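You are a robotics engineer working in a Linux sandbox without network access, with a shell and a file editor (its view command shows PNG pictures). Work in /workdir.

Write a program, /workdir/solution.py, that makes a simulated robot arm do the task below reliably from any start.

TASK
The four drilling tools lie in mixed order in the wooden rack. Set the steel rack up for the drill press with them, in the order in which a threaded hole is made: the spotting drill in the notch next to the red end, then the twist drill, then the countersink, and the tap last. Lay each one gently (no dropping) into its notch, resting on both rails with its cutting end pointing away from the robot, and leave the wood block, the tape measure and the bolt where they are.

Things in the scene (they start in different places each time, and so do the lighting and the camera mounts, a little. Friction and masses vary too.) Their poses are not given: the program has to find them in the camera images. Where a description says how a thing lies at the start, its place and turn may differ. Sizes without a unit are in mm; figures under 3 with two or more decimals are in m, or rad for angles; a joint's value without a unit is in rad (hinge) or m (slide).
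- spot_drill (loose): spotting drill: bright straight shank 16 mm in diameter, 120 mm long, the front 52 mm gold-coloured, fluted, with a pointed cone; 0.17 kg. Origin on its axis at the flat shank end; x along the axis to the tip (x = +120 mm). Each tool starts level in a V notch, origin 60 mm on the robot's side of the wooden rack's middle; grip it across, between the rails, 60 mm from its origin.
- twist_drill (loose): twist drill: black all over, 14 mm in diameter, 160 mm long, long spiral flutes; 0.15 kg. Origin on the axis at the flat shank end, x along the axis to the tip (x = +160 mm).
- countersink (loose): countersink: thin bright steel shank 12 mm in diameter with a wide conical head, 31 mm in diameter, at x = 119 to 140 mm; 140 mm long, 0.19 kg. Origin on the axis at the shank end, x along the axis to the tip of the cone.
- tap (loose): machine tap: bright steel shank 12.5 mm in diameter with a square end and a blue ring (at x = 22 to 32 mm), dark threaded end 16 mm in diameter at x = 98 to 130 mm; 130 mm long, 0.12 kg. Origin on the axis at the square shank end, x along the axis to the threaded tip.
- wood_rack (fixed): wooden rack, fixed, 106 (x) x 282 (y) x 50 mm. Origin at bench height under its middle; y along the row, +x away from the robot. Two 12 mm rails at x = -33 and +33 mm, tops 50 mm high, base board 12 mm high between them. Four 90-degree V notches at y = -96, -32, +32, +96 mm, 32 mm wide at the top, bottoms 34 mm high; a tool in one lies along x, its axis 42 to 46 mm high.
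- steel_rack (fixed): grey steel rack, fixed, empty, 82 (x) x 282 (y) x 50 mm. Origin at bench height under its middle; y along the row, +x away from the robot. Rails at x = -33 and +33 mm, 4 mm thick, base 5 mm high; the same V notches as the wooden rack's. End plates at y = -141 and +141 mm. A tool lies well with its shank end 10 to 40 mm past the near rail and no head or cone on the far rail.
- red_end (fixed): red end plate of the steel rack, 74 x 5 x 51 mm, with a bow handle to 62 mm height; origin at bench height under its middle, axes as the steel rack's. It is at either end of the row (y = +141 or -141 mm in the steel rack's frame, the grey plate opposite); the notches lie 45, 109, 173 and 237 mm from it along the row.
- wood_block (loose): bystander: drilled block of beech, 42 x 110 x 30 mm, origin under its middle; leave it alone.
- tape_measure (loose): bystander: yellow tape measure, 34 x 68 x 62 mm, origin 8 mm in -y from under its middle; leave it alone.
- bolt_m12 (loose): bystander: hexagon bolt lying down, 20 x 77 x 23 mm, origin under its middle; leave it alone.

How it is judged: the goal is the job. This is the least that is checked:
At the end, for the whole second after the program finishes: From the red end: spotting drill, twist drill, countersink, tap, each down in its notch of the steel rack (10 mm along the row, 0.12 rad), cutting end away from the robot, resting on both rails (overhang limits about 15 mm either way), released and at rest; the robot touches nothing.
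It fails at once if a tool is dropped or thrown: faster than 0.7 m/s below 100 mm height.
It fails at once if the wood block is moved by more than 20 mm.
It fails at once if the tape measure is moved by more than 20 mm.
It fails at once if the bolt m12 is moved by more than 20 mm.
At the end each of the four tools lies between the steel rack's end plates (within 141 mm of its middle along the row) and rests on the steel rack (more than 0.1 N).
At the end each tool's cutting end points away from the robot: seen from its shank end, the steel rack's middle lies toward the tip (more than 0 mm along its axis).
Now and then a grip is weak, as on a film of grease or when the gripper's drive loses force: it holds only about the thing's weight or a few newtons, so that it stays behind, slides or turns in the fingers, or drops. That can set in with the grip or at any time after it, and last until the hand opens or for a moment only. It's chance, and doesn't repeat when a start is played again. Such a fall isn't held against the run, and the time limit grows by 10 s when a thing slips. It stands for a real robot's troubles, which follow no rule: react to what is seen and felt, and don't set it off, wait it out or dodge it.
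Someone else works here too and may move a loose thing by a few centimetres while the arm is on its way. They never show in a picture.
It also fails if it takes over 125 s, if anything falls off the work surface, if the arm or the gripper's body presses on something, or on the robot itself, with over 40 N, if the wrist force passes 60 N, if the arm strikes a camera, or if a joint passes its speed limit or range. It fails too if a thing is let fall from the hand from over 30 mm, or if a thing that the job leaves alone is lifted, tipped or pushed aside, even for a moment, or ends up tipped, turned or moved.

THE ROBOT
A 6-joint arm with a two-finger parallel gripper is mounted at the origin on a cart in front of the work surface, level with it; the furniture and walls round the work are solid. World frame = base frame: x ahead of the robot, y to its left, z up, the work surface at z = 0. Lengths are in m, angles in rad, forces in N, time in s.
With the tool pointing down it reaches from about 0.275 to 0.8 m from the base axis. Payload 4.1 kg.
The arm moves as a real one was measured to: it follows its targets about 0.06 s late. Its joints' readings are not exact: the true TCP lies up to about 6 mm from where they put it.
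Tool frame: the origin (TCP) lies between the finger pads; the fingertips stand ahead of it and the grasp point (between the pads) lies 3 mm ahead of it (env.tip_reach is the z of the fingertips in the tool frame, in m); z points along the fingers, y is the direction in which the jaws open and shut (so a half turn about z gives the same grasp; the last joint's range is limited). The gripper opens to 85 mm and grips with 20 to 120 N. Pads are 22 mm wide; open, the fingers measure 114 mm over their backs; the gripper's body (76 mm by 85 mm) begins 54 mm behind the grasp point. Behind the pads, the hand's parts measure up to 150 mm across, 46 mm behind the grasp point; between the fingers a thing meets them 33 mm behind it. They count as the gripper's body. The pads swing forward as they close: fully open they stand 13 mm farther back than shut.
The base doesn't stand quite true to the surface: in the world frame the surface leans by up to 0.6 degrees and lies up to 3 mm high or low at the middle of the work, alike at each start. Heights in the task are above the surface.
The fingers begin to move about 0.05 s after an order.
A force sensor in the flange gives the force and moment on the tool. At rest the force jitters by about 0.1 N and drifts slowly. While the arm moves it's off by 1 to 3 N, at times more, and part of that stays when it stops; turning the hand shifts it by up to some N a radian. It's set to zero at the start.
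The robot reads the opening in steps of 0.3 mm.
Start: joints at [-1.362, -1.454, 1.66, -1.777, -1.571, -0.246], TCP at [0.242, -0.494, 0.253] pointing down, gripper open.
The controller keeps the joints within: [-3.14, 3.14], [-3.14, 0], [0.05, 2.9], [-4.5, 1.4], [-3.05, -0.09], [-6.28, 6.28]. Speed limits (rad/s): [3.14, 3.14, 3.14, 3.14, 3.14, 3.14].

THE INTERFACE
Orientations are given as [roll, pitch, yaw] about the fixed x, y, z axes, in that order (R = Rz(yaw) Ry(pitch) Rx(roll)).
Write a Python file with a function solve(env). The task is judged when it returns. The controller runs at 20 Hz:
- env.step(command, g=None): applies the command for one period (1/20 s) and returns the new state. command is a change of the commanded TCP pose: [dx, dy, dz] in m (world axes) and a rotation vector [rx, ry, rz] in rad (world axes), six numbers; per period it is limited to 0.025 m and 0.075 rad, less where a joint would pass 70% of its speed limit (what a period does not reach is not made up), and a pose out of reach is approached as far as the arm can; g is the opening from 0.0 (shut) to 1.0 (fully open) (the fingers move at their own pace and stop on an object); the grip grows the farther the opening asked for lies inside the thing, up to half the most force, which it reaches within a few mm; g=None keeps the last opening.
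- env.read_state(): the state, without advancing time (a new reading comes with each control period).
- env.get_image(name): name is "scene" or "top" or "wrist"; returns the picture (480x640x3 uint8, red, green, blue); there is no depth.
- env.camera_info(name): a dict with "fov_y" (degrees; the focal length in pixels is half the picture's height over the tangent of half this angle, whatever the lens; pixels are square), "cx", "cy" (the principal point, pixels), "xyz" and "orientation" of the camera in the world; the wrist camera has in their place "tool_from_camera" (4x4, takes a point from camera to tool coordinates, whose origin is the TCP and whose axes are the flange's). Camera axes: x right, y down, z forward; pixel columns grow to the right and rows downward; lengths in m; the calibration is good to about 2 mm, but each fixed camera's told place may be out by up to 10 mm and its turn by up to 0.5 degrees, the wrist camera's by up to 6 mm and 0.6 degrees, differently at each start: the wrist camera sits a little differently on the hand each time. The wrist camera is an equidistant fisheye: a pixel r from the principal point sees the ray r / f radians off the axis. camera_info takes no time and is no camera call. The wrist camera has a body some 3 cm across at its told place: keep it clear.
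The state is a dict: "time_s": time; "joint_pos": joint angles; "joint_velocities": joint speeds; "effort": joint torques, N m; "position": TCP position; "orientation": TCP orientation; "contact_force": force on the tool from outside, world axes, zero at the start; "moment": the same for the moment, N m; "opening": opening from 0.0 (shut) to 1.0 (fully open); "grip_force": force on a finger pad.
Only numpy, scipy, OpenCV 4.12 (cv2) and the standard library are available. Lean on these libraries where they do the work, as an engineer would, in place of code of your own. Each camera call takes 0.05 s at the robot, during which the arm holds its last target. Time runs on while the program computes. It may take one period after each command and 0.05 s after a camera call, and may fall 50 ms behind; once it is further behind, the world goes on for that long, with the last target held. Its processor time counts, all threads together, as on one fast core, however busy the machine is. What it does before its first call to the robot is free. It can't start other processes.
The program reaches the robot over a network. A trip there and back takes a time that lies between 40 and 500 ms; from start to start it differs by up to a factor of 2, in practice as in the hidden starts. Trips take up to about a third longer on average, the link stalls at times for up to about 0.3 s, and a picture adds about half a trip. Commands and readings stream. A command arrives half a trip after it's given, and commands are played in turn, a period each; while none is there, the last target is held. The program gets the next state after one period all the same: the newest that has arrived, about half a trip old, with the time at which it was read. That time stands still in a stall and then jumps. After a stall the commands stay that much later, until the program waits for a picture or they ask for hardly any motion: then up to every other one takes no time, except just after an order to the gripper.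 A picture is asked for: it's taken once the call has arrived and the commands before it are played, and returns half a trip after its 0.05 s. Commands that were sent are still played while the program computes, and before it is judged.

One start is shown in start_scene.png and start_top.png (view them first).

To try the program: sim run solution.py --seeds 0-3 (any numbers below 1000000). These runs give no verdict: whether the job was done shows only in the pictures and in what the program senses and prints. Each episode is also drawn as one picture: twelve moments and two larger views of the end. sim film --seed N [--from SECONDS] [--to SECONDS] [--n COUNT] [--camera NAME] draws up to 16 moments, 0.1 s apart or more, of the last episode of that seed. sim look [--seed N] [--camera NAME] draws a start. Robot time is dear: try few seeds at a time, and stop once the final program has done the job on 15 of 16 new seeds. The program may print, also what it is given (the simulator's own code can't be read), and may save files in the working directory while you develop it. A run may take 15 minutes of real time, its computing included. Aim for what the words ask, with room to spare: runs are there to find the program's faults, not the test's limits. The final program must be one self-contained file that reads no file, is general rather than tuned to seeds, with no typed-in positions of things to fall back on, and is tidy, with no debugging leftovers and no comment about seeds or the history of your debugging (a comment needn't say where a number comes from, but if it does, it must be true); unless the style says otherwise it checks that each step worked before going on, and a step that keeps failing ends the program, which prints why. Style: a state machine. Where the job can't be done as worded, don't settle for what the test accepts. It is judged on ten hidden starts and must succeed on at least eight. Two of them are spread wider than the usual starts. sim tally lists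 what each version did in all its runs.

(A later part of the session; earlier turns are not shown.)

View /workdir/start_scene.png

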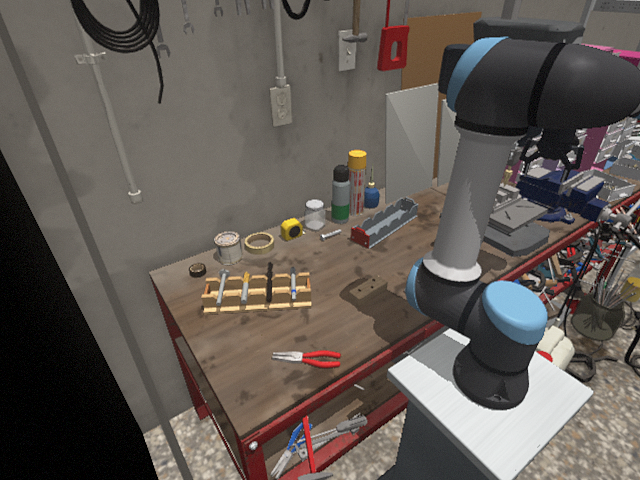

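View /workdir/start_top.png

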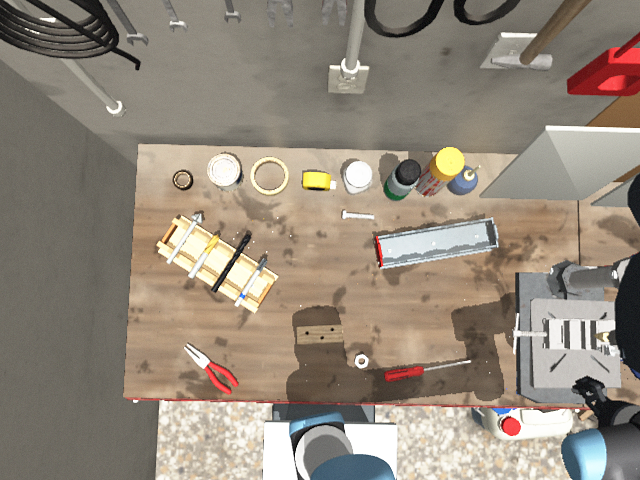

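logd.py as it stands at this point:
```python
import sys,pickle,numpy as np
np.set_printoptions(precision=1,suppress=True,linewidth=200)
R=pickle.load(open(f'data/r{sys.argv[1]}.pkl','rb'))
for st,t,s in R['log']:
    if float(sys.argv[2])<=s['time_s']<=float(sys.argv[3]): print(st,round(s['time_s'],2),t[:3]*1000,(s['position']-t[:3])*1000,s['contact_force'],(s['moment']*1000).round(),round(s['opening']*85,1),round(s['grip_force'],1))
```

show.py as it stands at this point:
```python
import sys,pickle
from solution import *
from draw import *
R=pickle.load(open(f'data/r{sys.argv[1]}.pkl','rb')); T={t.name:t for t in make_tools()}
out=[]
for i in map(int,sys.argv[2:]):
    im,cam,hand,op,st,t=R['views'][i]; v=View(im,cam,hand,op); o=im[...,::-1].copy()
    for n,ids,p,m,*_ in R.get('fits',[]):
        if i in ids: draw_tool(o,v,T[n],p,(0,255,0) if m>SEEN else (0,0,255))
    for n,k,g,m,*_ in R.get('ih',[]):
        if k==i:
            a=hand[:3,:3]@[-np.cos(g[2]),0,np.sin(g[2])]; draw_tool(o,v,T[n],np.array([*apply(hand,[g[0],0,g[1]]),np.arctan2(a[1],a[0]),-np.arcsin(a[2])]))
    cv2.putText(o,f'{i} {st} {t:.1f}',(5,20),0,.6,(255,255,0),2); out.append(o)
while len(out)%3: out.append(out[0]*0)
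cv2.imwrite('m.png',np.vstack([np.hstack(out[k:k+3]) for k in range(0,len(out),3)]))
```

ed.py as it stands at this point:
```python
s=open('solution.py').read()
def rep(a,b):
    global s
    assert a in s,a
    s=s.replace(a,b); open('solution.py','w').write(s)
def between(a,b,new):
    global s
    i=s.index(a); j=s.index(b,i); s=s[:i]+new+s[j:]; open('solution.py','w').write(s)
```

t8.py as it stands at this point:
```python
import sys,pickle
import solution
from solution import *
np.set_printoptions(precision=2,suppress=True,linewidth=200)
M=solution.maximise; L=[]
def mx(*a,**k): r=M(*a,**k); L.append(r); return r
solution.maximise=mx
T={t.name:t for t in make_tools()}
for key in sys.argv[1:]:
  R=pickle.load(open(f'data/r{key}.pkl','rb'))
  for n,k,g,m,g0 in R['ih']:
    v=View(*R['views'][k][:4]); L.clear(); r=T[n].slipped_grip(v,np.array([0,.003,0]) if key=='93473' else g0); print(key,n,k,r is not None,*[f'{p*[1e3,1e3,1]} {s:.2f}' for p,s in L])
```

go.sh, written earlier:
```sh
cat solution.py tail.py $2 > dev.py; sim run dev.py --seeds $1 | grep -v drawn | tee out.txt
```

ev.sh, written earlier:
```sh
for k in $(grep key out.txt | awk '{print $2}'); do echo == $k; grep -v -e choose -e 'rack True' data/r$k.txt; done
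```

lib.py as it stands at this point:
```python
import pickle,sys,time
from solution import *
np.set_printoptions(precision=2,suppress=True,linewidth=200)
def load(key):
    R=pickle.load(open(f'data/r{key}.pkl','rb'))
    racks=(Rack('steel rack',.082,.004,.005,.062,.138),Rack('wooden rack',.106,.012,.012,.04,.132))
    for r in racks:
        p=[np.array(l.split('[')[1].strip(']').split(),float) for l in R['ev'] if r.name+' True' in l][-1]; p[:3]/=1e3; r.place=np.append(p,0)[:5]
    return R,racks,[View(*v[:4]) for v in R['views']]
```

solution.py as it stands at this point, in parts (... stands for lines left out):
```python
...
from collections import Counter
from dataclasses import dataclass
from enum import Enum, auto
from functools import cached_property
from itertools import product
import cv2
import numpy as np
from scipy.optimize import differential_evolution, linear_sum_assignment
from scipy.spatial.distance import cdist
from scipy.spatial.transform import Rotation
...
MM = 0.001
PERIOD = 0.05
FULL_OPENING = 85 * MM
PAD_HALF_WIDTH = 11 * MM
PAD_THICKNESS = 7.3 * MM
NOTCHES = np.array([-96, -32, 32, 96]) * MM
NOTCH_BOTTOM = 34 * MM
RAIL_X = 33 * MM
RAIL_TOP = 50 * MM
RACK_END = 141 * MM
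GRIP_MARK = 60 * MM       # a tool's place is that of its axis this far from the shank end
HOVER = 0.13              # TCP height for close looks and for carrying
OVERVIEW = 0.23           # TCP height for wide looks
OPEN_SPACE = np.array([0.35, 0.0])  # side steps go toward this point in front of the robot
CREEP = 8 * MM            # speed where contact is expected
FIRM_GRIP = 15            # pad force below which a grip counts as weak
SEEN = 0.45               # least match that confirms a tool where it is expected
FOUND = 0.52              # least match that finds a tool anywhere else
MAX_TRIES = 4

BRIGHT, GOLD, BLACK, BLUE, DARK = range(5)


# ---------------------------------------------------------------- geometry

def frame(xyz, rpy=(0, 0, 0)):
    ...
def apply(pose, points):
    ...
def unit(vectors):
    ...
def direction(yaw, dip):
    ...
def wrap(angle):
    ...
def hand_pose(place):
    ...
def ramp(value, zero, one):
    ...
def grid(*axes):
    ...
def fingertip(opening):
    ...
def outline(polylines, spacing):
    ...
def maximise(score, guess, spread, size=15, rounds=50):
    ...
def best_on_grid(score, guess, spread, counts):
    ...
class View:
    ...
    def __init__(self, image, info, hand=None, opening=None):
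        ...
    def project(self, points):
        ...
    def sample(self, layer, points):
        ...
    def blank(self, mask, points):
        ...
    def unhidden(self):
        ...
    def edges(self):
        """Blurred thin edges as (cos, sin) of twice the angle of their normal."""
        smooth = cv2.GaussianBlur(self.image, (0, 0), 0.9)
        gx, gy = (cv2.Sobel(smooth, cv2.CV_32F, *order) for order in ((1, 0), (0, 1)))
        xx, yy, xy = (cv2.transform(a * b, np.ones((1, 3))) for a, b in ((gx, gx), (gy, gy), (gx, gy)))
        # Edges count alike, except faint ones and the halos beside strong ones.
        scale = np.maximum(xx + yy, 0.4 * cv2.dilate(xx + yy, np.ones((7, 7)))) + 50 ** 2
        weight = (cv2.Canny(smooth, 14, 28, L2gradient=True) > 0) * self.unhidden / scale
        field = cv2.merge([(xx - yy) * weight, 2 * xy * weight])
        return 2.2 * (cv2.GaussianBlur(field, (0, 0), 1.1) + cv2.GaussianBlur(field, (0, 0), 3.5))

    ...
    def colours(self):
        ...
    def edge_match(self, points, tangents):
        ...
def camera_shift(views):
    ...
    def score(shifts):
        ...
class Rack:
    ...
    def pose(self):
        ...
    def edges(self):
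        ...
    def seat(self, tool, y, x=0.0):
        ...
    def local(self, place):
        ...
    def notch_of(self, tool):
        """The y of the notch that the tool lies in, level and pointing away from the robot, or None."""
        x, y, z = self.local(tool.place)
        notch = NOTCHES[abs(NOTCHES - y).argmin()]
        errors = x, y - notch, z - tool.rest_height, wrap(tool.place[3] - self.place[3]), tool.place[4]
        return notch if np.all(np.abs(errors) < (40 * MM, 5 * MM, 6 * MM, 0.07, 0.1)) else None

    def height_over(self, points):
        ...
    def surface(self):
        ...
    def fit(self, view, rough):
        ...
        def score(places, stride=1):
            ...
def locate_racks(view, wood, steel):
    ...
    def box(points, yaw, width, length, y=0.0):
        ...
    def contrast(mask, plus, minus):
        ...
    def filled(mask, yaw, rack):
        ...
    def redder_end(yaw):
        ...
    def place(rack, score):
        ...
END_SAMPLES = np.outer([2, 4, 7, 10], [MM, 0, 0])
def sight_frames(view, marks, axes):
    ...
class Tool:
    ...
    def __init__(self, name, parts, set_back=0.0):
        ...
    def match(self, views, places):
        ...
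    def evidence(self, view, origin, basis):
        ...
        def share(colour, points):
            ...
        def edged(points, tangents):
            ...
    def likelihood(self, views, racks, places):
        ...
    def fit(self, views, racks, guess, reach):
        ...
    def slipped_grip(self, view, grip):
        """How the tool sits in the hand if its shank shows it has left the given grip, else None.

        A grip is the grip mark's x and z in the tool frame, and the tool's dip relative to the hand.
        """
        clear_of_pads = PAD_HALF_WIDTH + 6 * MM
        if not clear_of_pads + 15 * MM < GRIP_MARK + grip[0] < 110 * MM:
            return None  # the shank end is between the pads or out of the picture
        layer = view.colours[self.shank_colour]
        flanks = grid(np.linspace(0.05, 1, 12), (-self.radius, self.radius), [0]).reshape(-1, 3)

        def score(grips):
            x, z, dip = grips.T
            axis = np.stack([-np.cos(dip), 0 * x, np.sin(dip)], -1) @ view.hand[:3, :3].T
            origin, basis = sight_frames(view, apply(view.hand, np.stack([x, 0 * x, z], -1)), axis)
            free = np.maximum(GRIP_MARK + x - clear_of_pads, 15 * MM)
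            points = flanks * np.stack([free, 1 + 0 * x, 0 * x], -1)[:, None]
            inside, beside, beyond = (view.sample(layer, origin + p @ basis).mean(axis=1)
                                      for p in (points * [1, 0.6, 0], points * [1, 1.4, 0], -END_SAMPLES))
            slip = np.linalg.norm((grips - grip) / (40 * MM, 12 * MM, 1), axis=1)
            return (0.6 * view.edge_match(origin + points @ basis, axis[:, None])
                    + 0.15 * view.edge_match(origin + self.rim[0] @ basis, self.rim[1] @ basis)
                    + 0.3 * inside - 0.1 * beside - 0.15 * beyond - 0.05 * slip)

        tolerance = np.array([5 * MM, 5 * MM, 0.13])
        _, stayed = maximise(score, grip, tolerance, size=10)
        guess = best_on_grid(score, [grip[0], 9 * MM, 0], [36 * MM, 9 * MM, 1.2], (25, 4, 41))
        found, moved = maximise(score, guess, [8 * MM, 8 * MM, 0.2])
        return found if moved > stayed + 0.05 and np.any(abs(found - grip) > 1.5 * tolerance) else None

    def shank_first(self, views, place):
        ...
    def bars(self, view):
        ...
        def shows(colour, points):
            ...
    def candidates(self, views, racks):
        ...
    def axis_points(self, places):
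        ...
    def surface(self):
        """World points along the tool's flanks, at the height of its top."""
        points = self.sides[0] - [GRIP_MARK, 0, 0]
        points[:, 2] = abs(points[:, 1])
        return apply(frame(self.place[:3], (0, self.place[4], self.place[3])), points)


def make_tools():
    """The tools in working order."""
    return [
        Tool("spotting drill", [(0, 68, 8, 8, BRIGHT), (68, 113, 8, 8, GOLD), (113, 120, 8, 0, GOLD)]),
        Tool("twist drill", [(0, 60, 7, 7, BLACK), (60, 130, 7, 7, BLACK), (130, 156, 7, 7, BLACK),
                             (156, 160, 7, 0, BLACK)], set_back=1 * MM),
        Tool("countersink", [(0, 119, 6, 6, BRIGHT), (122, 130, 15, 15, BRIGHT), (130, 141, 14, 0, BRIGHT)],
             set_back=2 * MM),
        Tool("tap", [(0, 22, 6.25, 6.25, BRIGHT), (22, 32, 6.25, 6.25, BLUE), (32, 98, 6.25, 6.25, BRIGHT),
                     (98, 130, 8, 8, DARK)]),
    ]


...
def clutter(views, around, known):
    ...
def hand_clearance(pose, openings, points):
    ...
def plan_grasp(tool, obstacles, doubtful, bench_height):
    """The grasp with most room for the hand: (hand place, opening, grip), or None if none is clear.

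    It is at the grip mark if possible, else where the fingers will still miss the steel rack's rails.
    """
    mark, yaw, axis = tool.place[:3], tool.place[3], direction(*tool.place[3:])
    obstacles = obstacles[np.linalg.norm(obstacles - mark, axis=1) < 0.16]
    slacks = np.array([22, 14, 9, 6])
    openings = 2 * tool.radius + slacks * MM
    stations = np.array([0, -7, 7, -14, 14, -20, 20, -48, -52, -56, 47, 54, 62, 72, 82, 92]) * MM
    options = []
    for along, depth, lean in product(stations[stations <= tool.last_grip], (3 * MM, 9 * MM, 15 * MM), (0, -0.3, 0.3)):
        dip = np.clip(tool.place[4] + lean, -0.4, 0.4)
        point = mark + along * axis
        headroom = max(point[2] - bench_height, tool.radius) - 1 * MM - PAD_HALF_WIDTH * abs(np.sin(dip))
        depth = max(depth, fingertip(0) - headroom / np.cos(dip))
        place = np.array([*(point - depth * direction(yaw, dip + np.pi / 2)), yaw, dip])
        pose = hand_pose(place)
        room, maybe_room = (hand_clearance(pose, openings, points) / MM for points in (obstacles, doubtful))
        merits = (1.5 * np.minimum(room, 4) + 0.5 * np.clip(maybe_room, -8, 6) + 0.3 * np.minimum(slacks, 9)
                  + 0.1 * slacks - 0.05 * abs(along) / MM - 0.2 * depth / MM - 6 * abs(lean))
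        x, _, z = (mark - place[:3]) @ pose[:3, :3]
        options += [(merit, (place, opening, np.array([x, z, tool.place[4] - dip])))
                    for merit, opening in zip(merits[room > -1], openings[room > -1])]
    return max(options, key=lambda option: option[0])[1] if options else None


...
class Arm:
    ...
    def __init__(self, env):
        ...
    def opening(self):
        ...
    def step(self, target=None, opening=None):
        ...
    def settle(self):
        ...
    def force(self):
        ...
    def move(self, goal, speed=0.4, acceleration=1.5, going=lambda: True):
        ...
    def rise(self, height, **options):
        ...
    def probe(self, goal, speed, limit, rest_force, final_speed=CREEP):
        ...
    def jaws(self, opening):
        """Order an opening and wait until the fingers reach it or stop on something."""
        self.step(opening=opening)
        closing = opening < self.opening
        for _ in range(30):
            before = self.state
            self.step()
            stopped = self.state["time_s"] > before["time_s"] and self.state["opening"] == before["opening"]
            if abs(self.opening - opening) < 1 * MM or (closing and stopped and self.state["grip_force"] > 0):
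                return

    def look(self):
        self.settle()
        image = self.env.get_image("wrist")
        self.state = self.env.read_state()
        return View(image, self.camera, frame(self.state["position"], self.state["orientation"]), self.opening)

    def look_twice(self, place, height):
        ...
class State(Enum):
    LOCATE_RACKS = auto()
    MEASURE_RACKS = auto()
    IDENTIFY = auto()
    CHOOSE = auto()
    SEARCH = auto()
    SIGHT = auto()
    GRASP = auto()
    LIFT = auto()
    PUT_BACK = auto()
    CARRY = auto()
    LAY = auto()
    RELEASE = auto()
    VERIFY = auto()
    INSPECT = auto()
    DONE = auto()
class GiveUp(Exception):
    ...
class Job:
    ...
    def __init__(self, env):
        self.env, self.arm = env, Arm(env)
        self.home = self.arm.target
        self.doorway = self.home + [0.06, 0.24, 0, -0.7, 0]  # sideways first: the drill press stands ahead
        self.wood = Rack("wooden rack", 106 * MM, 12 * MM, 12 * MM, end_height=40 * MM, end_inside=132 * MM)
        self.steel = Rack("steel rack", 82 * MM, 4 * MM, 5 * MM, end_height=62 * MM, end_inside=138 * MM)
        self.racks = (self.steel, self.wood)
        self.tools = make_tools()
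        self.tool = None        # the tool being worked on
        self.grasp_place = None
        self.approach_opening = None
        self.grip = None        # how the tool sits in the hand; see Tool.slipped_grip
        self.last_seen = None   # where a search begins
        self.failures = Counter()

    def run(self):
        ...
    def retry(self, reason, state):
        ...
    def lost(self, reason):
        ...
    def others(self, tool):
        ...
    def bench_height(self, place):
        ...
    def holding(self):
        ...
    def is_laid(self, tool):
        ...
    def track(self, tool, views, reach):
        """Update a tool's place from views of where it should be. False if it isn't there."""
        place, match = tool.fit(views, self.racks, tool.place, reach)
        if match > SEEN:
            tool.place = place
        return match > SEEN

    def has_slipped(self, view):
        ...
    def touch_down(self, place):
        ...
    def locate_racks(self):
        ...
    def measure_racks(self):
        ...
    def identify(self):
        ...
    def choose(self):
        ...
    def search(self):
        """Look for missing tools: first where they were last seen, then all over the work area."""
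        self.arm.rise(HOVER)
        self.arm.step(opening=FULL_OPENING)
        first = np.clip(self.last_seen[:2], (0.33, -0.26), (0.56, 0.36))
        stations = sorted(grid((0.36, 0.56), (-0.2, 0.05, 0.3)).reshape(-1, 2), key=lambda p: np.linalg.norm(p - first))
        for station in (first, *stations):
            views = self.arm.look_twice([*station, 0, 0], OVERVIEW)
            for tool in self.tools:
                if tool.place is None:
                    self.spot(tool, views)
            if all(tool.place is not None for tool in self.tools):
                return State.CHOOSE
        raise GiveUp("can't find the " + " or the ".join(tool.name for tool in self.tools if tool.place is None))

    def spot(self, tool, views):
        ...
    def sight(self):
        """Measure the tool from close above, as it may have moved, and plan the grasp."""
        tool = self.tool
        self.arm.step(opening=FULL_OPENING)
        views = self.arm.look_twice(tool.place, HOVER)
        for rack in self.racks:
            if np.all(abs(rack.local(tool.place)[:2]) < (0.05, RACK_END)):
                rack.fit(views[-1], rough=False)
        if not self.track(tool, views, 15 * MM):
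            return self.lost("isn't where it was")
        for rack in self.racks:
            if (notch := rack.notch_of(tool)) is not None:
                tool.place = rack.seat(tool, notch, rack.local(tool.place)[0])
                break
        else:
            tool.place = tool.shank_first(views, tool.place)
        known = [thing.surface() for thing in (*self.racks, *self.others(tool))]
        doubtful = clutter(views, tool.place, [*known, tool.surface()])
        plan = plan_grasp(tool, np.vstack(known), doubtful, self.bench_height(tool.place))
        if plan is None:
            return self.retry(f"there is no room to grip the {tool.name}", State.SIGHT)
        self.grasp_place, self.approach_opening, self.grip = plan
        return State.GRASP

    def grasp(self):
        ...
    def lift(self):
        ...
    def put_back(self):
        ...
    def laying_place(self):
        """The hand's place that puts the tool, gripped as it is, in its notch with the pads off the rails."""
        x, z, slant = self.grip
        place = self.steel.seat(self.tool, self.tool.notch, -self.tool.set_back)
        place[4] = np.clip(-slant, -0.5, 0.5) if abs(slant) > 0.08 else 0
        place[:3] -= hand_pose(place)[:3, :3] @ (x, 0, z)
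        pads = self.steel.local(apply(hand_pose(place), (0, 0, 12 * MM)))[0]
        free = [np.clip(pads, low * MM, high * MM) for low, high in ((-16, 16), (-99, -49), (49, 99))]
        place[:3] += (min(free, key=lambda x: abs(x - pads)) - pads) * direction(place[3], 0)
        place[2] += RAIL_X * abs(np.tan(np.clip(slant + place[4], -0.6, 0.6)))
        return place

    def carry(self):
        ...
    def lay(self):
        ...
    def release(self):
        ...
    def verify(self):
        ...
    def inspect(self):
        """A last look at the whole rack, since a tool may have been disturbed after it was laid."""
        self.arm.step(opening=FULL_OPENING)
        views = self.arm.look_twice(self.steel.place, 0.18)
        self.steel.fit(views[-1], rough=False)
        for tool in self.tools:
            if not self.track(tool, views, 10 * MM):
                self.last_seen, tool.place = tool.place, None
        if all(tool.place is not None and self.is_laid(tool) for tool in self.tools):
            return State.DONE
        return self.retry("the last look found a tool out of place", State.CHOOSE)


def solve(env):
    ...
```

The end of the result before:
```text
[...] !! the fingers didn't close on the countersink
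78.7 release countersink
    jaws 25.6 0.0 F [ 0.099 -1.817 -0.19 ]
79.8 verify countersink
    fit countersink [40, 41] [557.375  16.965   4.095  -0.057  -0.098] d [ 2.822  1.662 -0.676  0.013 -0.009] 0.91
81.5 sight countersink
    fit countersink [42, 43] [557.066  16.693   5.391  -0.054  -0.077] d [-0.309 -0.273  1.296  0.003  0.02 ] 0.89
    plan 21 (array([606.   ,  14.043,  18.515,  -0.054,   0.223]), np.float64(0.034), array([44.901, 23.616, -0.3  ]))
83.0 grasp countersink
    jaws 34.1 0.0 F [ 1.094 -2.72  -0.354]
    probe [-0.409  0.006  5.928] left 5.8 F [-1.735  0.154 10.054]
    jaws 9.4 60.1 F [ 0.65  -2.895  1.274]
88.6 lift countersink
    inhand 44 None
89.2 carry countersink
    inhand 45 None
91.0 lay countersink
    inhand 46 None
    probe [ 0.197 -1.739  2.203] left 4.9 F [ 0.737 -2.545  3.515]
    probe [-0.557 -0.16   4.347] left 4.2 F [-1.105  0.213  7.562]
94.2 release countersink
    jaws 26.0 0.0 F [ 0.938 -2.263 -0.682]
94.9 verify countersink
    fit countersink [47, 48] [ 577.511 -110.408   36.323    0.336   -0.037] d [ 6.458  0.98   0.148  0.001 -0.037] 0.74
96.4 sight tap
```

```bash
cd /workdir; python3 logd.py 72876 62.2 63.3; python3 logd.py 72876 78.4 78.9; python3 logd.py 17225 35.6 36.9; python3 show.py 72876 32 33 44 45 46 48
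```

View /workdir/m.png

```text
grasp 62.22 [601.3  11.1  23.3] [-0. -0. -0.] [ 0.2 -3.   0.1] [-140. -218.   12.] 26.0 0.3
grasp 62.27 [601.3  11.1  23.3] [-0. -0.  0.] [ 0.1 -3.2 -0.1] [-128. -211.    0.] 26.0 0.3
grasp 62.32 [601.3  11.1  23.3] [-0. -0.  0.] [ 0.4 -3.2 -0. ] [-134. -209.  -17.] 26.0 0.3
grasp 62.37 [601.3  11.1  23.3] [-0. -0.  0.] [-0.  -3.6  0. ] [-222. -181.    6.] 25.3 0.4
grasp 62.42 [601.3  11.1  23.3] [-0. -0.  0.] [ 0.1 -3.  -0.4] [ -78. -275.   -3.] 18.9 0.2
grasp 62.47 [601.3  11.1  23.3] [-0. -0. -0.] [ 0.5 -6.1  1.2] [-205. -289.   99.] 11.5 5.1
grasp 62.52 [601.3  11.1  23.3] [ 0.1 -0.   0.1] [ 0.3 -2.8  1.4] [ -55. -167.   -8.] 9.4 58.7
grasp 62.57 [601.3  11.1  23.3] [ 0.1 -0.   0.1] [-0.1 -3.1  2. ] [-58. -84. -12.] 9.4 59.1
lift 62.62 [601.3  11.1  23.8] [ 0.1 -0.  -0.3] [ 0.2 -3.2  1.6] [ -75. -125.  -13.] 9.4 59.1
lift 62.67 [601.3  11.1  25.2] [-0.  -0.  -1.7] [ 0.2 -3.2 -1.2] [ -89. -334.  -10.] 11.5 10.4
lift 62.72 [601.3  11.1  27.6] [-0.1  0.  -3.5] [ 0.6 -2.7 -1.5] [ -90. -346.   -3.] 11.5 5.3
lift 62.77 [601.3  11.1  30.9] [-0.2  0.  -5.3] [ 0.8 -3.2 -1.8] [ -85. -353.  -10.] 11.8 4.5
lift 62.82 [601.3  11.1  33.4] [-0.2  0.  -5.1] [ 0.5 -3.3 -1.2] [ -86. -367.   11.] 11.8 4.3
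lift 62.87 [601.3  11.1  34.8] [-0.1  0.  -3.5] [ 0.6 -2.8 -0.8] [ -84. -349.  -22.] 11.8 3.7
lift 62.92 [601.3  11.1  35.3] [ 0.1 -0.  -1.6] [ 0.7 -2.7 -0.6] [ -72. -340.   -7.] 11.5 2.4
lift 62.97 [601.3  11.1  35.3] [ 0.1 -0.  -0.3] [ 0.4 -2.1  0.4] [ -82. -299.   -2.] 11.5 2.4
lift 63.02 [601.3  11.1  35.3] [ 0.1 -0.   0.2] [ 0.5 -2.4  1.2] [ -62. -227.  -19.] 10.8 4.0
put_back 63.24 [601.3  11.1  35.3] [ 0.1 -0.   0.2] [ 0.7 -2.8  1.7] [ -86. -280.    4.] 10.8 4.5
put_back 63.29 [601.3  11.1  35.3] [ 0.1 -0.   0.2] [ 0.6 -2.7  1.7] [ -61. -265.  -16.] 10.8 4.5
grasp 78.44 [604.1  11.8  22.1] [-0.2  0.  -0.7] [-0.  -2.1 -0.8] [ -69. -302.   -3.] 26.0 0.1
grasp 78.49 [604.1  11.8  22.1] [ 0.   0.  -0.1] [ 0.3 -2.2  0.2] [ -60. -316.  -15.] 26.0 0.1
grasp 78.49 [604.1  11.8  22.1] [ 0.   0.  -0.1] [ 0.3 -2.2  0.2] [ -60. -316.  -15.] 26.0 0.1
grasp 78.49 [604.1  11.8  22.1] [ 0.   0.  -0.1] [ 0.3 -2.2  0.2] [ -60. -316.  -15.] 26.0 0.1
grasp 78.49 [604.1  11.8  22.1] [ 0.   0.  -0.1] [ 0.3 -2.2  0.2] [ -60. -316.  -15.] 26.0 0.1
grasp 78.49 [604.1  11.8  22.1] [ 0.   0.  -0.1] [ 0.3 -2.2  0.2] [ -60. -316.  -15.] 26.0 0.1
grasp 78.74 [604.1  11.8  22.1] [-0.  0. -0.] [ 0.2 -2.3 -0.3] [ -73. -321.   -4.] 26.0 0.0
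release 78.79 [604.1  11.8  22.1] [-0.  0. -0.] [ 0.6 -2.3 -0.3] [ -65. -327.    0.] 26.0 0.0
release 78.84 [604.1  11.8  22.1] [-0.  0. -0.] [-0.4 -2.3 -0.2] [ -24. -118.   -4.] 22.6 0.7
release 78.89 [604.1  11.8  22.1] [-0.  0. -0.] [ 0.  -2.3 -0.5] [ -58. -234.   -7.] 15.2 0.3
grasp 35.6 [561.3 111.5  21.7] [-0.   0.   0.9] [-3.   1.9  0.1] [-25. -15. 141.] 36.1 0.0
grasp 35.65 [561.3 111.5  21.3] [-0.   0.   0.9] [-2.4  1.7  0.3] [-25. -28. 159.] 36.1 0.0
grasp 35.7 [561.3 111.5  20.9] [-0.   0.   0.9] [-2.9  1.8  0.1] [-15. -13. 162.] 36.1 0.0
grasp 35.75 [561.3 111.5  20.5] [-0.   0.   0.9] [-3.   1.8  0.4] [-10. -19. 167.] 36.1 0.0
grasp 35.8 [561.3 111.5  20.1] [-0.   0.   0.9] [-2.7  1.5  0.3] [ -9. -28. 125.] 36.1 0.0
grasp 35.85 [561.3 111.5  19.7] [-0.   0.   0.9] [-2.4  1.6  0.1] [-14. -19. 167.] 36.1 0.0
grasp 35.9 [561.3 111.5  19.3] [-0.   0.   0.9] [-2.6  1.7  0.1] [ -5. -37. 156.] 36.1 0.0
grasp 35.95 [561.3 111.5  18.9] [-0.   0.   0.9] [-2.9  2.1  0.2] [-18. -21. 168.] 36.1 0.0
grasp 36.0 [561.4 111.5  18.5] [-0.   0.   0.9] [-2.8  1.9  0.2] [-10. -30. 176.] 36.1 0.0
grasp 36.05 [561.4 111.5  18.1] [-0.   0.   0.9] [-3.4  2.3  3.5] [ 79. 145. 183.] 36.1 1.8
grasp 36.1 [561.4 111.5  17.7] [0.1 0.  1.1] [-9.6  2.2 13.6] [ 159. 1752.  312.] 36.1 6.6
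grasp 36.15 [561.4 111.5  18.9] [ 0.   0.  -0.1] [-13.6   1.5  20.9] [ 196. 2844.  385.] 36.1 10.2
grasp 36.2 [561.4 111.6  20.3] [ 0.1  0.1 -1.6] [-15.2   0.9  22.9] [ 100. 3350.  414.] 36.1 11.6
grasp 36.25 [561.4 111.6  21.8] [ 0.   0.  -2.6] [-3.   0.9  0.4] [-67.  94. 149.] 36.1 0.3
grasp 36.3 [561.4 111.6  21.8] [-0.   0.  -1.7] [-2.3  1.8 -0.6] [-17.  -6. 139.] 36.1 0.0
grasp 36.35 [561.4 111.6  21.8] [ 0.   0.  -0.4] [-2.3  1.8  0.4] [-30.  12. 141.] 36.1 0.0
grasp 36.4 [561.4 111.6  21.8] [0.1 0.  0.1] [-2.7  1.8  0.2] [-19. -11. 150.] 36.1 0.0
grasp 36.45 [561.4 111.6  21.8] [0.1 0.  0.1] [-2.6  1.8 -0.2] [-22. -15. 143.] 36.1 0.0
grasp 36.5 [561.4 111.6  21.8] [0.  0.  0.1] [-2.4  1.5  0.1] [-19. -19. 138.] 36.1 0.0
grasp 36.55 [561.4 111.6  21.8] [0. 0. 0.] [-2.4  1.7 -0.1] [-19. -17. 150.] 32.4 0.0
grasp 36.6 [561.4 111.6  21.8] [0. 0. 0.] [-2.2  1.5 -0.3] [-24.  -1. 144.] 25.3 0.0
grasp 36.65 [561.4 111.6  21.8] [ 0. -0. -0.] [-2.3  1.4 -0.1] [-23.  -9. 128.] 17.9 0.0
grasp 36.7 [561.4 111.6  21.8] [0.1 0.  0.1] [-2.9  1.9  5.1] [ 28. 232. 139.] 11.1 61.8
grasp 36.75 [561.4 111.6  21.8] [0.2 0.  0.2] [-2.4  1.9  2.4] [ 49.  52. 132.] 11.1 58.8
lift 36.8 [561.4 111.6  22.3] [ 0.2  0.  -0.3] [-2.4  1.8  2.1] [ 18.  46. 123.] 11.1 58.8
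lift 36.85 [561.4 111.6  23.7] [ 0.1  0.  -1.7] [-1.9  2.1  0.6] [  36. -144.  121.] 11.1 58.7
lift 36.9 [561.4 111.6  26.1] [-0.   0.  -3.9] [-2.6  2.1 -2.3] [-19. -19. 155.] 11.1 58.6
```

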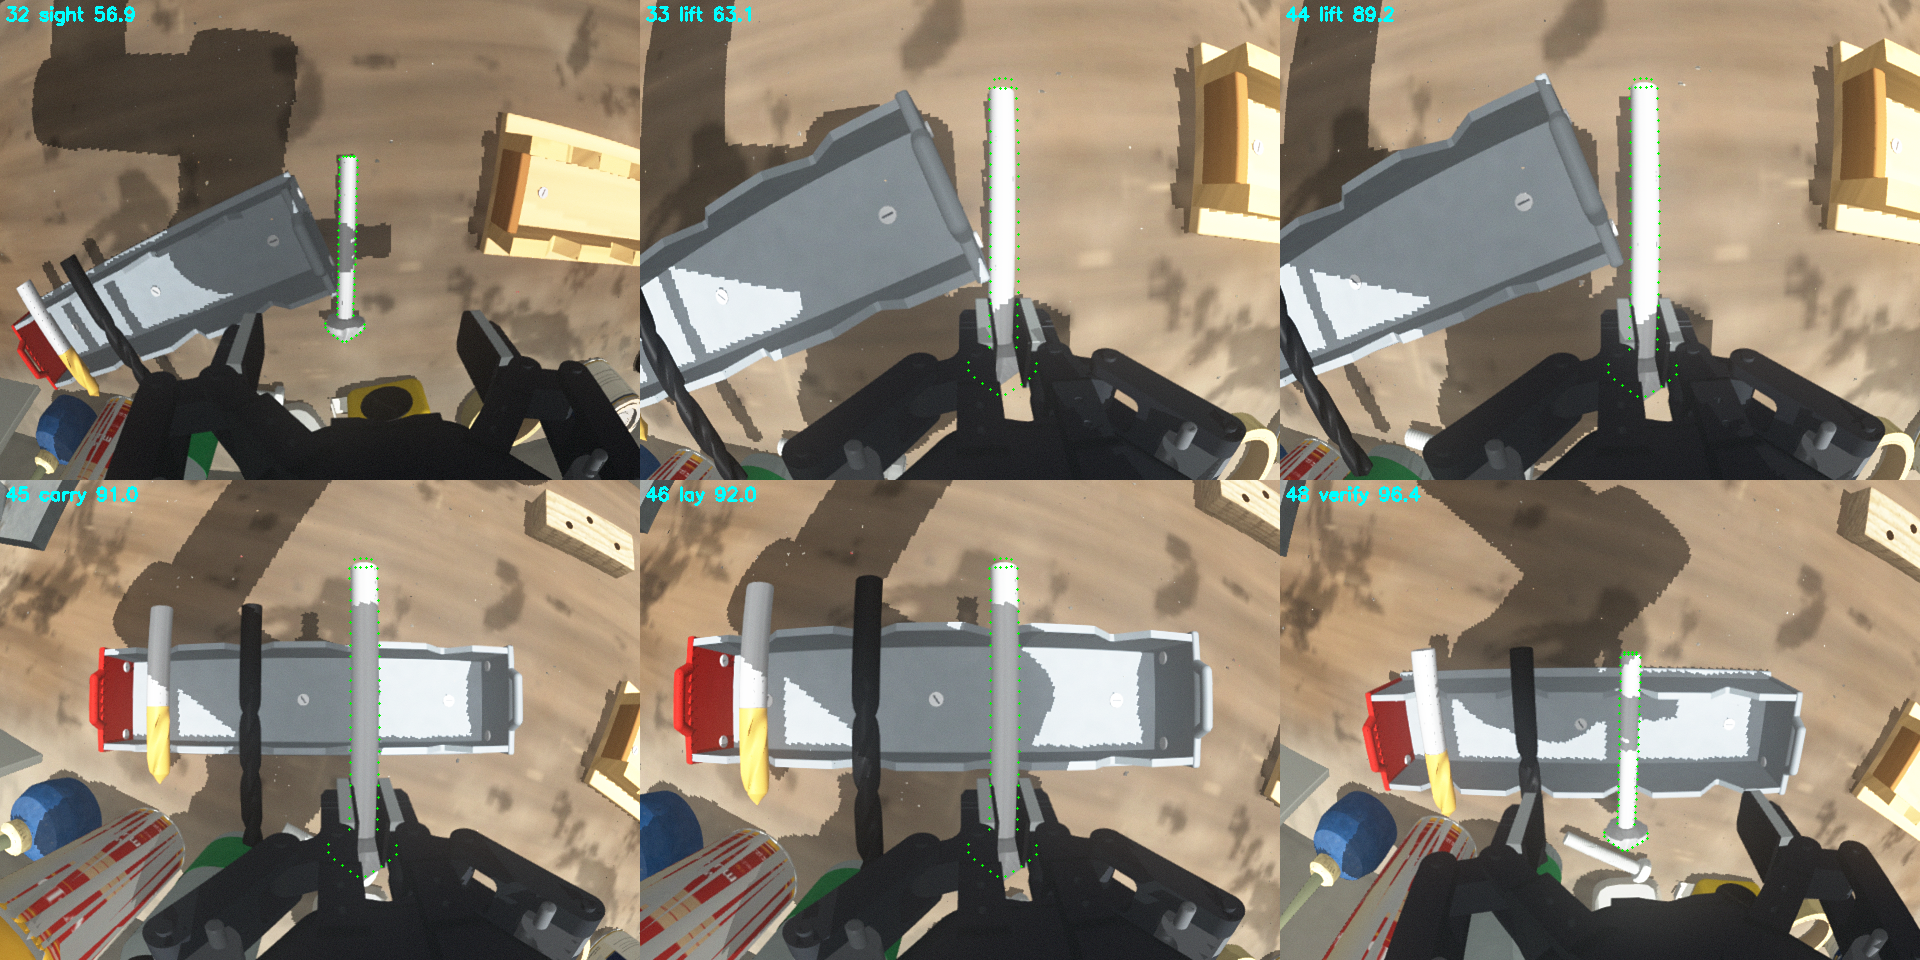

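```bash
cd /workdir; python3 - <<'E'
from ed import *
rep('''    obstacles = obstacles[np.linalg.norm(obstacles - mark, axis=1) < 0.16]
''','''    own = tool.surface()
    head = own[np.linalg.norm(np.cross(own - mark, axis), axis=1) > 2 * tool.radius]
    obstacles = np.vstack([obstacles[np.linalg.norm(obstacles - mark, axis=1) < 0.16], head])
''')
rep("- 6 * abs(lean))","- max(-6 * lean, 15 * lean))")
rep("MAX_TRIES = 4","BACK_LIMIT = 0.66         # the wrist leans no farther out than this x: tall things line the wall\nSEARCH_DEADLINE = 115\nMAX_TRIES = 4")
rep('''        place[4] = np.clip(-slant, -0.5, 0.5) if abs(slant) > 0.08 else 0
''','''        outward = np.clip((BACK_LIMIT - place[0] - x) / 0.2, 0, 0.4)
        place[4] = np.clip(-slant, -0.5, outward) if abs(slant) > 0.08 else 0
''')
between("        self.step(opening=opening)\n        closing","    def look(self)",'''        start = self.opening
        self.step(opening=opening)
        for _ in range(30):
            before = self.state
            self.step()
            stopped = self.state["time_s"] > before["time_s"] and self.state["opening"] == before["opening"]
            if abs(self.opening - opening) < 1.5 * MM or (stopped and self.opening < start - 3 * MM):
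                return

''')
rep('''        place, match = tool.fit(views, self.racks, tool.place, reach)
''','''        slid = tool.place + np.outer(np.arange(-48, 49, 4) * MM, [*direction(*tool.place[3:]), 0, 0])
        place, match = tool.fit(views, self.racks, slid[tool.match(views, slid).argmax()], reach)
''')
rep('''            if all(tool.place is not None for tool in self.tools):
                return State.CHOOSE
''','''            if all(tool.place is not None for tool in self.tools):
                return State.CHOOSE
            if self.arm.state["time_s"] > SEARCH_DEADLINE:
                break
''')
rep('''            if not self.track(tool, views, 10 * MM):
                self.last_seen, tool.place = tool.place, None
''','''            laid_at = tool.place
            if not (self.track(tool, views, 10 * MM) and self.is_laid(tool)):
                tool.place = laid_at
                if not self.track(tool, self.arm.look_twice(laid_at, HOVER), 12 * MM):
                    self.last_seen, tool.place = laid_at, None
''')
rep('''                break
        else:
            tool.place = tool.shank_first(views, tool.place)
''','''                break
        else:
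            tool.place = tool.shank_first(views, tool.place)
        if self.is_laid(tool):
            return State.CHOOSE
''')
rep("6 * MM, 0.07, 0.1))","6 * MM, 0.07, 0.12))")
E
cat > inj2.py <<'E'

_done=set(); _carry=Job.carry
def carry(self):
    if self.tool.name not in _done:
        _done.add(self.tool.name); a=self.arm; a.rise(HOVER); a.settle()
        o=a.opening+.0009; n=0; N=int(self.env.camera_info('top')['xyz'][0]*1e7)%2+1
        for i in range(50):
            if a.state['grip_force']>4: o+=.00004
            else: n+=1
            a.step(opening=o)
            if n>N*2: break
        print('eased',self.tool.name,i,round(a.state['grip_force'],1),round(a.state['time_s'],1)); a.step(opening=0)
    return _carry(self)
Job.carry=carry
E
sh go.sh 109 inj2.py; sh ev.sh | grep -v -e 'probe None' -e 'inhand.*None' -e jaws| cut -c1-150
```

```text
seed 109: ran (83.68 s, 3.72 s of it while the program computed)
  peaks (forces smoothed over 0.04 s; joint_speed as a share of its limit): {'wrist_N': 16.38, 'joint_speed': 0.64}
  printed:
    eased spotting drill 20 1.9 13.5
    eased twist drill 21 1.7 29.0
    eased countersink 21 2.2 45.4
    52.9 s: the countersink doesn't go down into its notch; going to CARRY
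    eased tap 25 2.3 70.6
    Done: the four tools lie in the steel rack in working order.
    key 57234
1 run
== 57234
0.0 locate_racks 
1.2 measure_racks 
5.2 identify 
6.6 sight spotting drill
    fit spotting drill [3, 4] [ 540.147 -195.71    37.634   -0.544   -0.02 ] d [ 0.212 -0.373 -2.397  0.    -0.02 ] 0.76
    plan 0 (array([ 540.007, -195.942,   42.585,   -0.543,    0.   ]), np.float64(0.038), array([0., 3., 0.]))
8.3 grasp spotting drill
11.1 lift spotting drill
13.6 carry spotting drill
16.0 lay spotting drill
    probe [-0.459 -2.026  1.633] left 5.1 F [-0.34  -2.777  3.913]
    probe [-0.082 -0.857  3.323] left 4.5 F [-0.891 -1.41   6.561]
19.3 release spotting drill
20.1 verify spotting drill
    fit spotting drill [8, 9] [593.389 214.597  40.866   0.209  -0.034] d [ 0.086  0.271 -0.72  -0.003 -0.034] 0.66
21.4 sight twist drill
    fit twist drill [10, 11] [ 572.409 -140.068   36.688   -0.543    0.005] d [-0.671  0.502 -3.134  0.001  0.005] 0.89
    plan 48 (array([ 572.417, -140.054,   41.816,   -0.544,    0.   ]), np.float64(0.036), array([0., 3., 0.]))
23.7 grasp twist drill
26.5 lift twist drill
29.1 carry twist drill
    inhand 13 [0.046 4.914 0.437]
31.5 lay twist drill
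    probe [ 0.158 -1.407  2.48 ] left 6.3 F [ 0.418 -1.603  3.183]
    probe [ 0.424 -0.755  2.435] left 5.6 F [-0.046 -1.205  3.549]
34.7 release twist drill
35.5 verify twist drill
    fit twist drill [15, 16] [578.413 276.82   39.47    0.215  -0.015] d [-0.053 -0.146 -0.564  0.001 -0.015] 0.86
37.2 sight countersink
    fit countersink [17, 18] [ 507.291 -250.667   34.592   -0.547   -0.031] d [ 0.459 -0.632 -1.407 -0.003 -0.031] 0.86
    plan 0 (array([ 507.3  , -250.652,   39.322,   -0.545,    0.   ]), np.float64(0.034), array([0., 3., 0.]))
39.9 grasp countersink
42.9 lift countersink
45.5 carry countersink
48.6 lay countersink
    probe [-5.16  -1.048  6.186] left 28.9 F [-5.186 -1.582  6.223]
    probe [-9.887 -1.337 -9.089] left 26.5 F [-9.829 -1.85  -8.863]
!! the countersink doesn't go down into its notch
52.9 carry countersink
54.0 lay countersink
    probe [-1.702 -0.632  2.849] left 29.0 F [-1.022 -1.103  5.876]
    probe [-6.087 -4.798  5.737] left 0.9 F [-6.072 -5.277  6.939]
59.8 release countersink
60.6 verify countersink
    fit countersink [24, 25] [567.525 340.23   39.153   0.209  -0.022] d [ 0.078  0.421  0.098 -0.006 -0.022] 0.78
62.0 sight tap
    fit tap [26, 27] [ 475.483 -306.52    34.603   -0.545    0.047] d [ 1.785 -1.735 -0.545 -0.001  0.047] 0.82
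    plan 70 (array([ 475.391, -306.671,   39.225,   -0.545,    0.   ]), np.float64(0.0345), array([0., 3., 0.]))
65.0 grasp tap
67.8 lift tap
70.6 carry tap
74.2 lay tap
    probe [-0.067 -1.889  2.213] left 14.0 F [ 0.406 -3.079  3.741]
    probe [ 0.547 -0.169  2.807] left 13.9 F [ 0.172 -0.775  3.892]
    probe [-1.561 -2.126  9.156] left 3.9 F [-2.086 -2.88  12.12 ]
77.7 release tap
78.5 verify tap
    fit tap [31, 32] [551.717 402.041  41.002   0.224   0.042] d [0.22  0.066 1.228 0.01  0.042] 0.72
79.8 inspect tap
    fit spotting drill [33, 34] [592.689 214.431  39.579   0.218  -0.027] d [-0.7   -0.167 -1.287  0.008  0.007] 0.68
    fit twist drill [33, 34] [578.08  277.264  39.118   0.213  -0.029] d [-0.333  0.444 -0.352 -0.002 -0.014] 0.87
    fit countersink [33, 34] [567.046 340.818  39.002   0.205  -0.026] d [-0.479  0.589 -0.151 -0.004 -0.004] 0.8
    fit tap [33, 34] [551.986 401.259  43.92    0.241   0.044] d [ 0.269 -0.782  2.918  0.017  0.002] 0.8
```

```bash
cd /workdir; python3 t8.py 57234; python3 show.py 57234 13 14 20 21 23 30
```

View /workdir/m.png

```text
57234 spotting drill 5 False [0.54 3.85 0.01] 0.81 [0.55 3.91 0.01] 0.81
57234 spotting drill 6 False [ 0.25  4.02 -0.01] 0.58 [ 0.27  4.17 -0.01] 0.58
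57234 spotting drill 7 False [ 0.2   4.07 -0.  ] 0.56 [0.2  4.37 0.  ] 0.56
57234 twist drill 12 False [-0.63  3.06  0.01] 0.79 [-0.69  3.04  0.  ] 0.79
57234 twist drill 13 True [-1.31 -1.99  0.13] 0.37 [0.05 4.91 0.44] 0.65
57234 twist drill 14 False [-1.03  4.99  0.43] 0.65 [2.58 3.89 0.45] 0.63
57234 countersink 19 False [0.23 3.34 0.08] 0.83 [0.2  3.37 0.08] 0.83
57234 countersink 20 False [-0.49  4.31 -0.13] 0.26 [-0.54  3.61 -0.17] 0.27
57234 countersink 21 False [-4.97  0.9  -0.13] 0.27 [-4.93 -1.36 -0.18] 0.28
57234 countersink 22 False [0.16 1.39 0.07] 0.24 [-0.64  3.58 -0.18] 0.28
57234 countersink 23 False [-5.   -1.5  -0.09] 0.26 [-5.67 -3.96 -0.21] 0.29
57234 tap 28 False [ 2.14  1.05 -0.07] 0.63 [ 2.06  1.45 -0.07] 0.63
57234 tap 29 False [2.23 2.88 0.04] 0.47 [2.24 2.81 0.04] 0.47
57234 tap 30 False [-0.03  3.58  0.06] 0.44 [-0.02  3.63  0.06] 0.44
```

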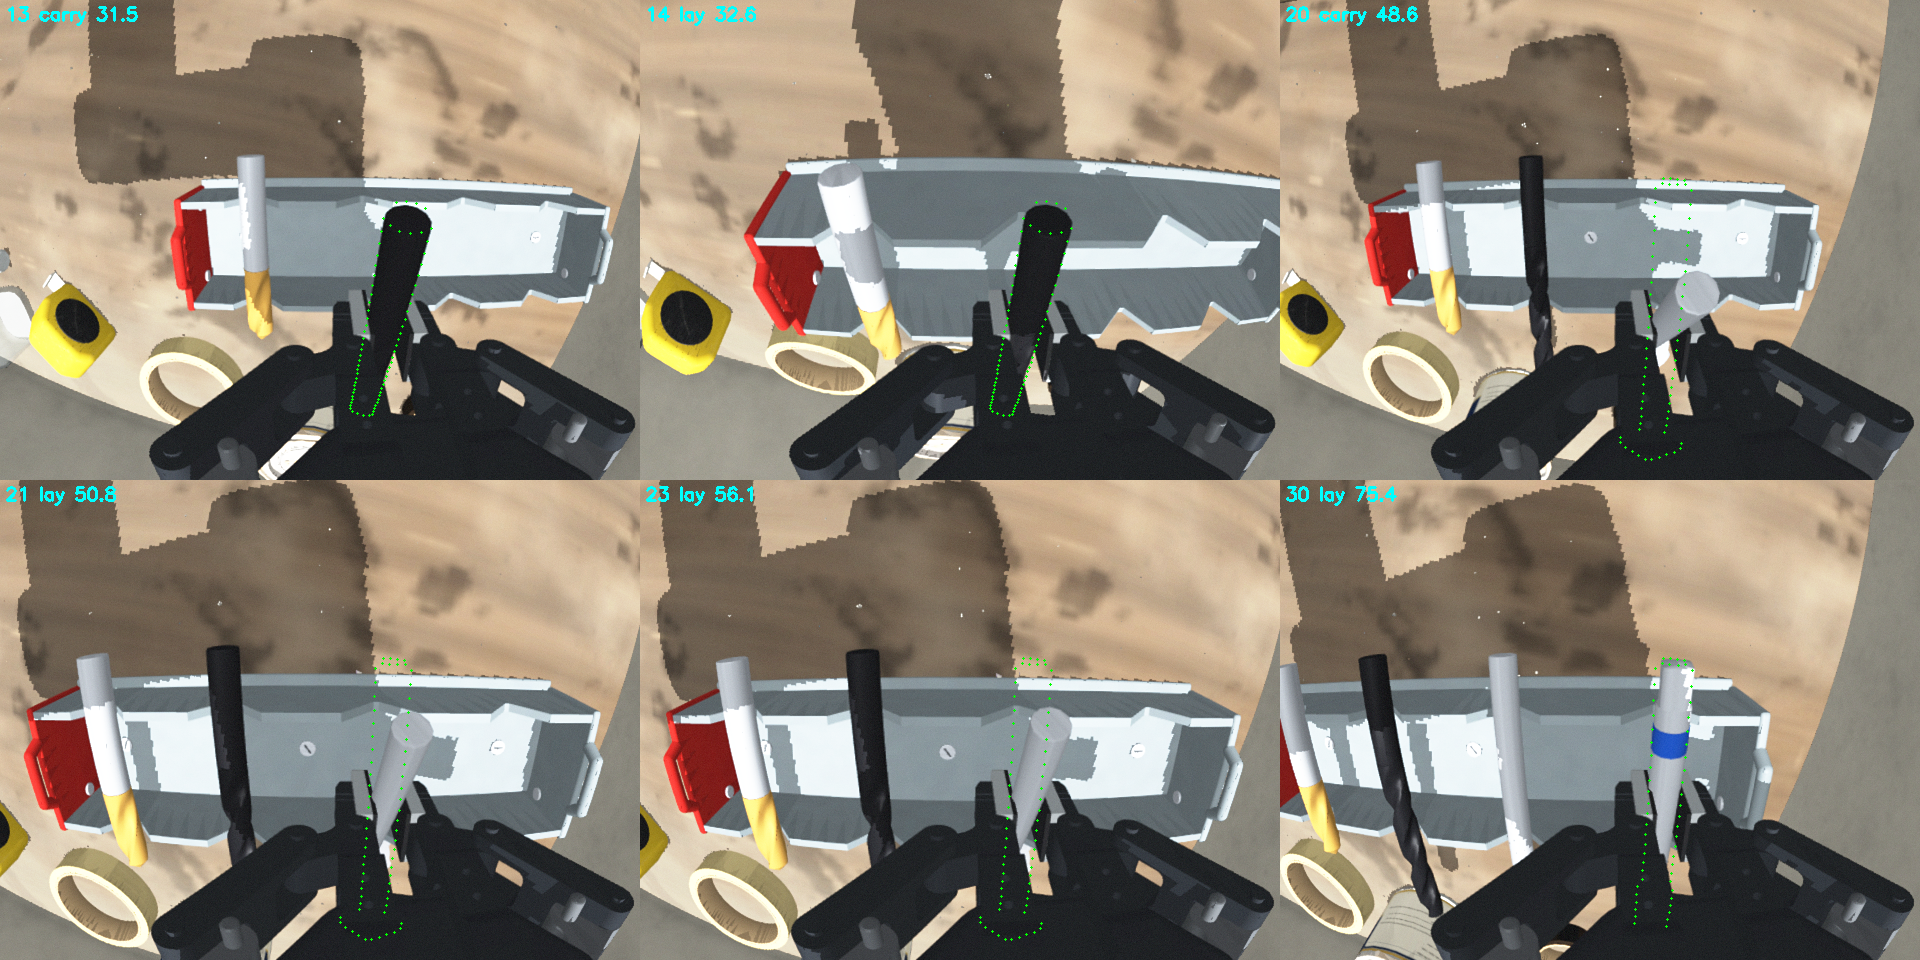

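```bash
cd /workdir; cat > t15.py <<'E'
import sys,pickle,time
from multiprocessing import Pool
src=open('solution.py').read()
def run(a):
    name,reps=a; s=src
    for x,y in reps:
        assert x in s,x; s=s.replace(x,y)
    s=s.replace("        return found if moved >","        return found,moved,stayed,grip\n        return found if moved >")
    G={'__name__':'__main__'}; exec(s,G); np=G['np']; np.set_printoptions(precision=2,suppress=True); T={t.name:t for t in G['make_tools']()}; o=[name]; ok=[]; t=time.process_time()
    for key in (57234,8349,28486,45510,12415,50022):
        R=pickle.load(open(f'data/r{key}.pkl','rb'))
        for n,k,g,m,g0 in R['ih']:
            f,mv,st,_=T[n].slipped_grip(G['View'](*R['views'][k][:4]),np.array([0,.003,0]))
            if (key,k) in[(57234,i) for i in(13,14,20,21,22,23,29,30)]+[(8349,i) for i in(6,7,20,21)]+[(28486,5)]: o.append(f'  {key} {k} {n[:5]} {f*[1e3,1e3,1]} {mv:.2f} vs {st:.2f}')
            else: ok.append([*(f*[1e3,1e3,1]),mv-st,st])
    o.append(f'  unslipped min {np.min(ok,0)} max {np.max(ok,0)} sd {np.std(ok,0)} t {(time.process_time()-t)/75:.2f}')
    return '\n'.join(o)
fine=[("(25, 4, 41)","(25, 4, 81)"),("- 0.05 * slip","- 0.02 * slip")]
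sens=[("14, 28, L2","8, 16, L2"),("+ 50 ** 2","+ 22 ** 2")]
rim=[("+ 0.15 * view.edge_match(origin + self.rim[0] @ basis, self.rim[1] @ basis)","+ 0.25 * view.edge_match(origin + ring[0] @ basis, ring[1] @ basis)"),("        layer = view.colours[self.shank_colour]\n","        layer = view.colours[self.shank_colour]\n        ring = outline([[(0, self.radius * np.sin(a), self.radius * np.cos(a)) for a in np.linspace(0, 2 * np.pi, 17)]], 1)\n")]
for r in Pool(4).map(run,[('fine',fine),('fine+sens',fine+sens),('fine+rim',fine+rim),('all',fine+sens+rim)]): print(r)
E
python3 t15.py
```

```text
fine
  57234 13 twist [0.02 4.9  0.44] 0.67 vs 0.38
  57234 14 twist [2.46 3.75 0.44] 0.63 vs 0.35
  57234 20 count [-0.55  3.66 -0.17] 0.28 vs 0.27
  57234 21 count [-1.24  7.89  0.63] 0.27 vs 0.28
  57234 22 count [-2.51  6.26  0.59] 0.35 vs 0.27
  57234 23 count [-5.67 -3.98 -0.21] 0.31 vs 0.27
  57234 29 tap [2.09 2.36 0.02] 0.48 vs 0.48
  57234 30 tap [-0.    4.05  0.07] 0.44 vs 0.44
  8349 6 spott [ 2.37  6.74 -0.18] 0.60 vs 0.57
  8349 7 spott [ 2.29  7.37 -0.17] 0.59 vs 0.56
  8349 20 count [ 2.26 11.57  0.18] 0.55 vs 0.51
  8349 21 count [0.66 6.4  0.07] 0.56 vs 0.56
  28486 5 spott [ 0.17 17.1  -0.03] 0.87 vs 0.55
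  unslipped min [-0.75 -2.25 -0.18 -0.02  0.41] max [ 3.64 11.99  0.11  0.05  0.86] sd [1.14 2.87 0.07 0.01 0.13] t 0.26
fine+sens
  57234 13 twist [0.06 4.96 0.44] 0.67 vs 0.38
  57234 14 twist [-0.97  5.    0.43] 0.66 vs 0.35
  57234 20 count [-0.55  3.64 -0.17] 0.28 vs 0.26
  57234 21 count [-1.39  7.76  0.62] 0.36 vs 0.25
  57234 22 count [-2.41  6.3   0.59] 0.39 vs 0.27
  57234 23 count [-2.67  6.97  0.56] 0.39 vs 0.28
  57234 29 tap [3.12 3.19 0.07] 0.50 vs 0.50
  57234 30 tap [0.   4.03 0.07] 0.46 vs 0.46
  8349 6 spott [ 2.27  7.3  -0.18] 0.66 vs 0.63
  8349 7 spott [ 2.22  7.81 -0.17] 0.67 vs 0.63
  8349 20 count [ 2.23 11.56  0.18] 0.58 vs 0.54
  8349 21 count [0.63 7.31 0.08] 0.62 vs 0.62
  28486 5 spott [ 0.18 17.37 -0.03] 0.90 vs 0.57
  unslipped min [-0.75 -2.13 -0.18 -0.    0.44] max [ 3.63 12.05  0.11  0.05  0.88] sd [1.13 2.87 0.07 0.01 0.13] t 0.24
fine+rim
  57234 13 twist [-1.13  6.09  0.45] 0.72 vs 0.38
  57234 14 twist [-0.77  5.41  0.45] 0.71 vs 0.34
  57234 20 count [-0.5   3.71 -0.17] 0.37 vs 0.35
  57234 21 count [-14.75  20.76  -0.24] 0.32 vs 0.30
  57234 22 count [-2.43  6.19  0.59] 0.42 vs 0.36
  57234 23 count [-5.66 -4.03 -0.22] 0.35 vs 0.28
  57234 29 tap [ 1.17 -0.81 -0.16] 0.57 vs 0.56
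  57234 30 tap [0.06 4.07 0.07] 0.44 vs 0.44
  8349 6 spott [ 2.57  6.61 -0.19] 0.63 vs 0.61
  8349 7 spott [ 2.31  7.92 -0.16] 0.61 vs 0.57
  8349 20 count [ 2.29 11.58  0.18] 0.54 vs 0.56
  8349 21 count [0.56 7.29 0.08] 0.56 vs 0.56
  28486 5 spott [ 0.22 17.3  -0.03] 0.88 vs 0.60
  unslipped min [-0.82 -2.71 -0.19 -0.02  0.45] max [4.37 9.41 0.1  0.04 0.88] sd [1.22 2.83 0.08 0.01 0.12] t 0.28
all
  57234 13 twist [-1.07  6.13  0.45] 0.72 vs 0.38
  57234 14 twist [-0.89  5.12  0.44] 0.73 vs 0.35
  57234 20 count [-0.5   3.66 -0.17] 0.37 vs 0.36
  57234 21 count [-1.38  7.54  0.62] 0.41 vs 0.26
  57234 22 count [-2.42  6.28  0.59] 0.45 vs 0.37
  57234 23 count [-2.14  6.92  0.58] 0.43 vs 0.29
  57234 29 tap [ 1.16 -0.7  -0.16] 0.59 vs 0.58
  57234 30 tap [0.08 4.09 0.07] 0.46 vs 0.46
  8349 6 spott [ 2.56  6.53 -0.19] 0.69 vs 0.66
  8349 7 spott [ 2.26  8.18 -0.16] 0.69 vs 0.64
  8349 20 count [ 2.26 11.56  0.18] 0.57 vs 0.54
  8349 21 count [0.57 8.06 0.09] 0.63 vs 0.63
  28486 5 spott [ 0.25 17.21 -0.03] 0.91 vs 0.61
  unslipped min [-0.75 -2.73 -0.19 -0.08  0.46] max [ 3.69 11.99  0.11  0.04  0.91] sd [1.17 3.13 0.07 0.01 0.12] t 0.28
```

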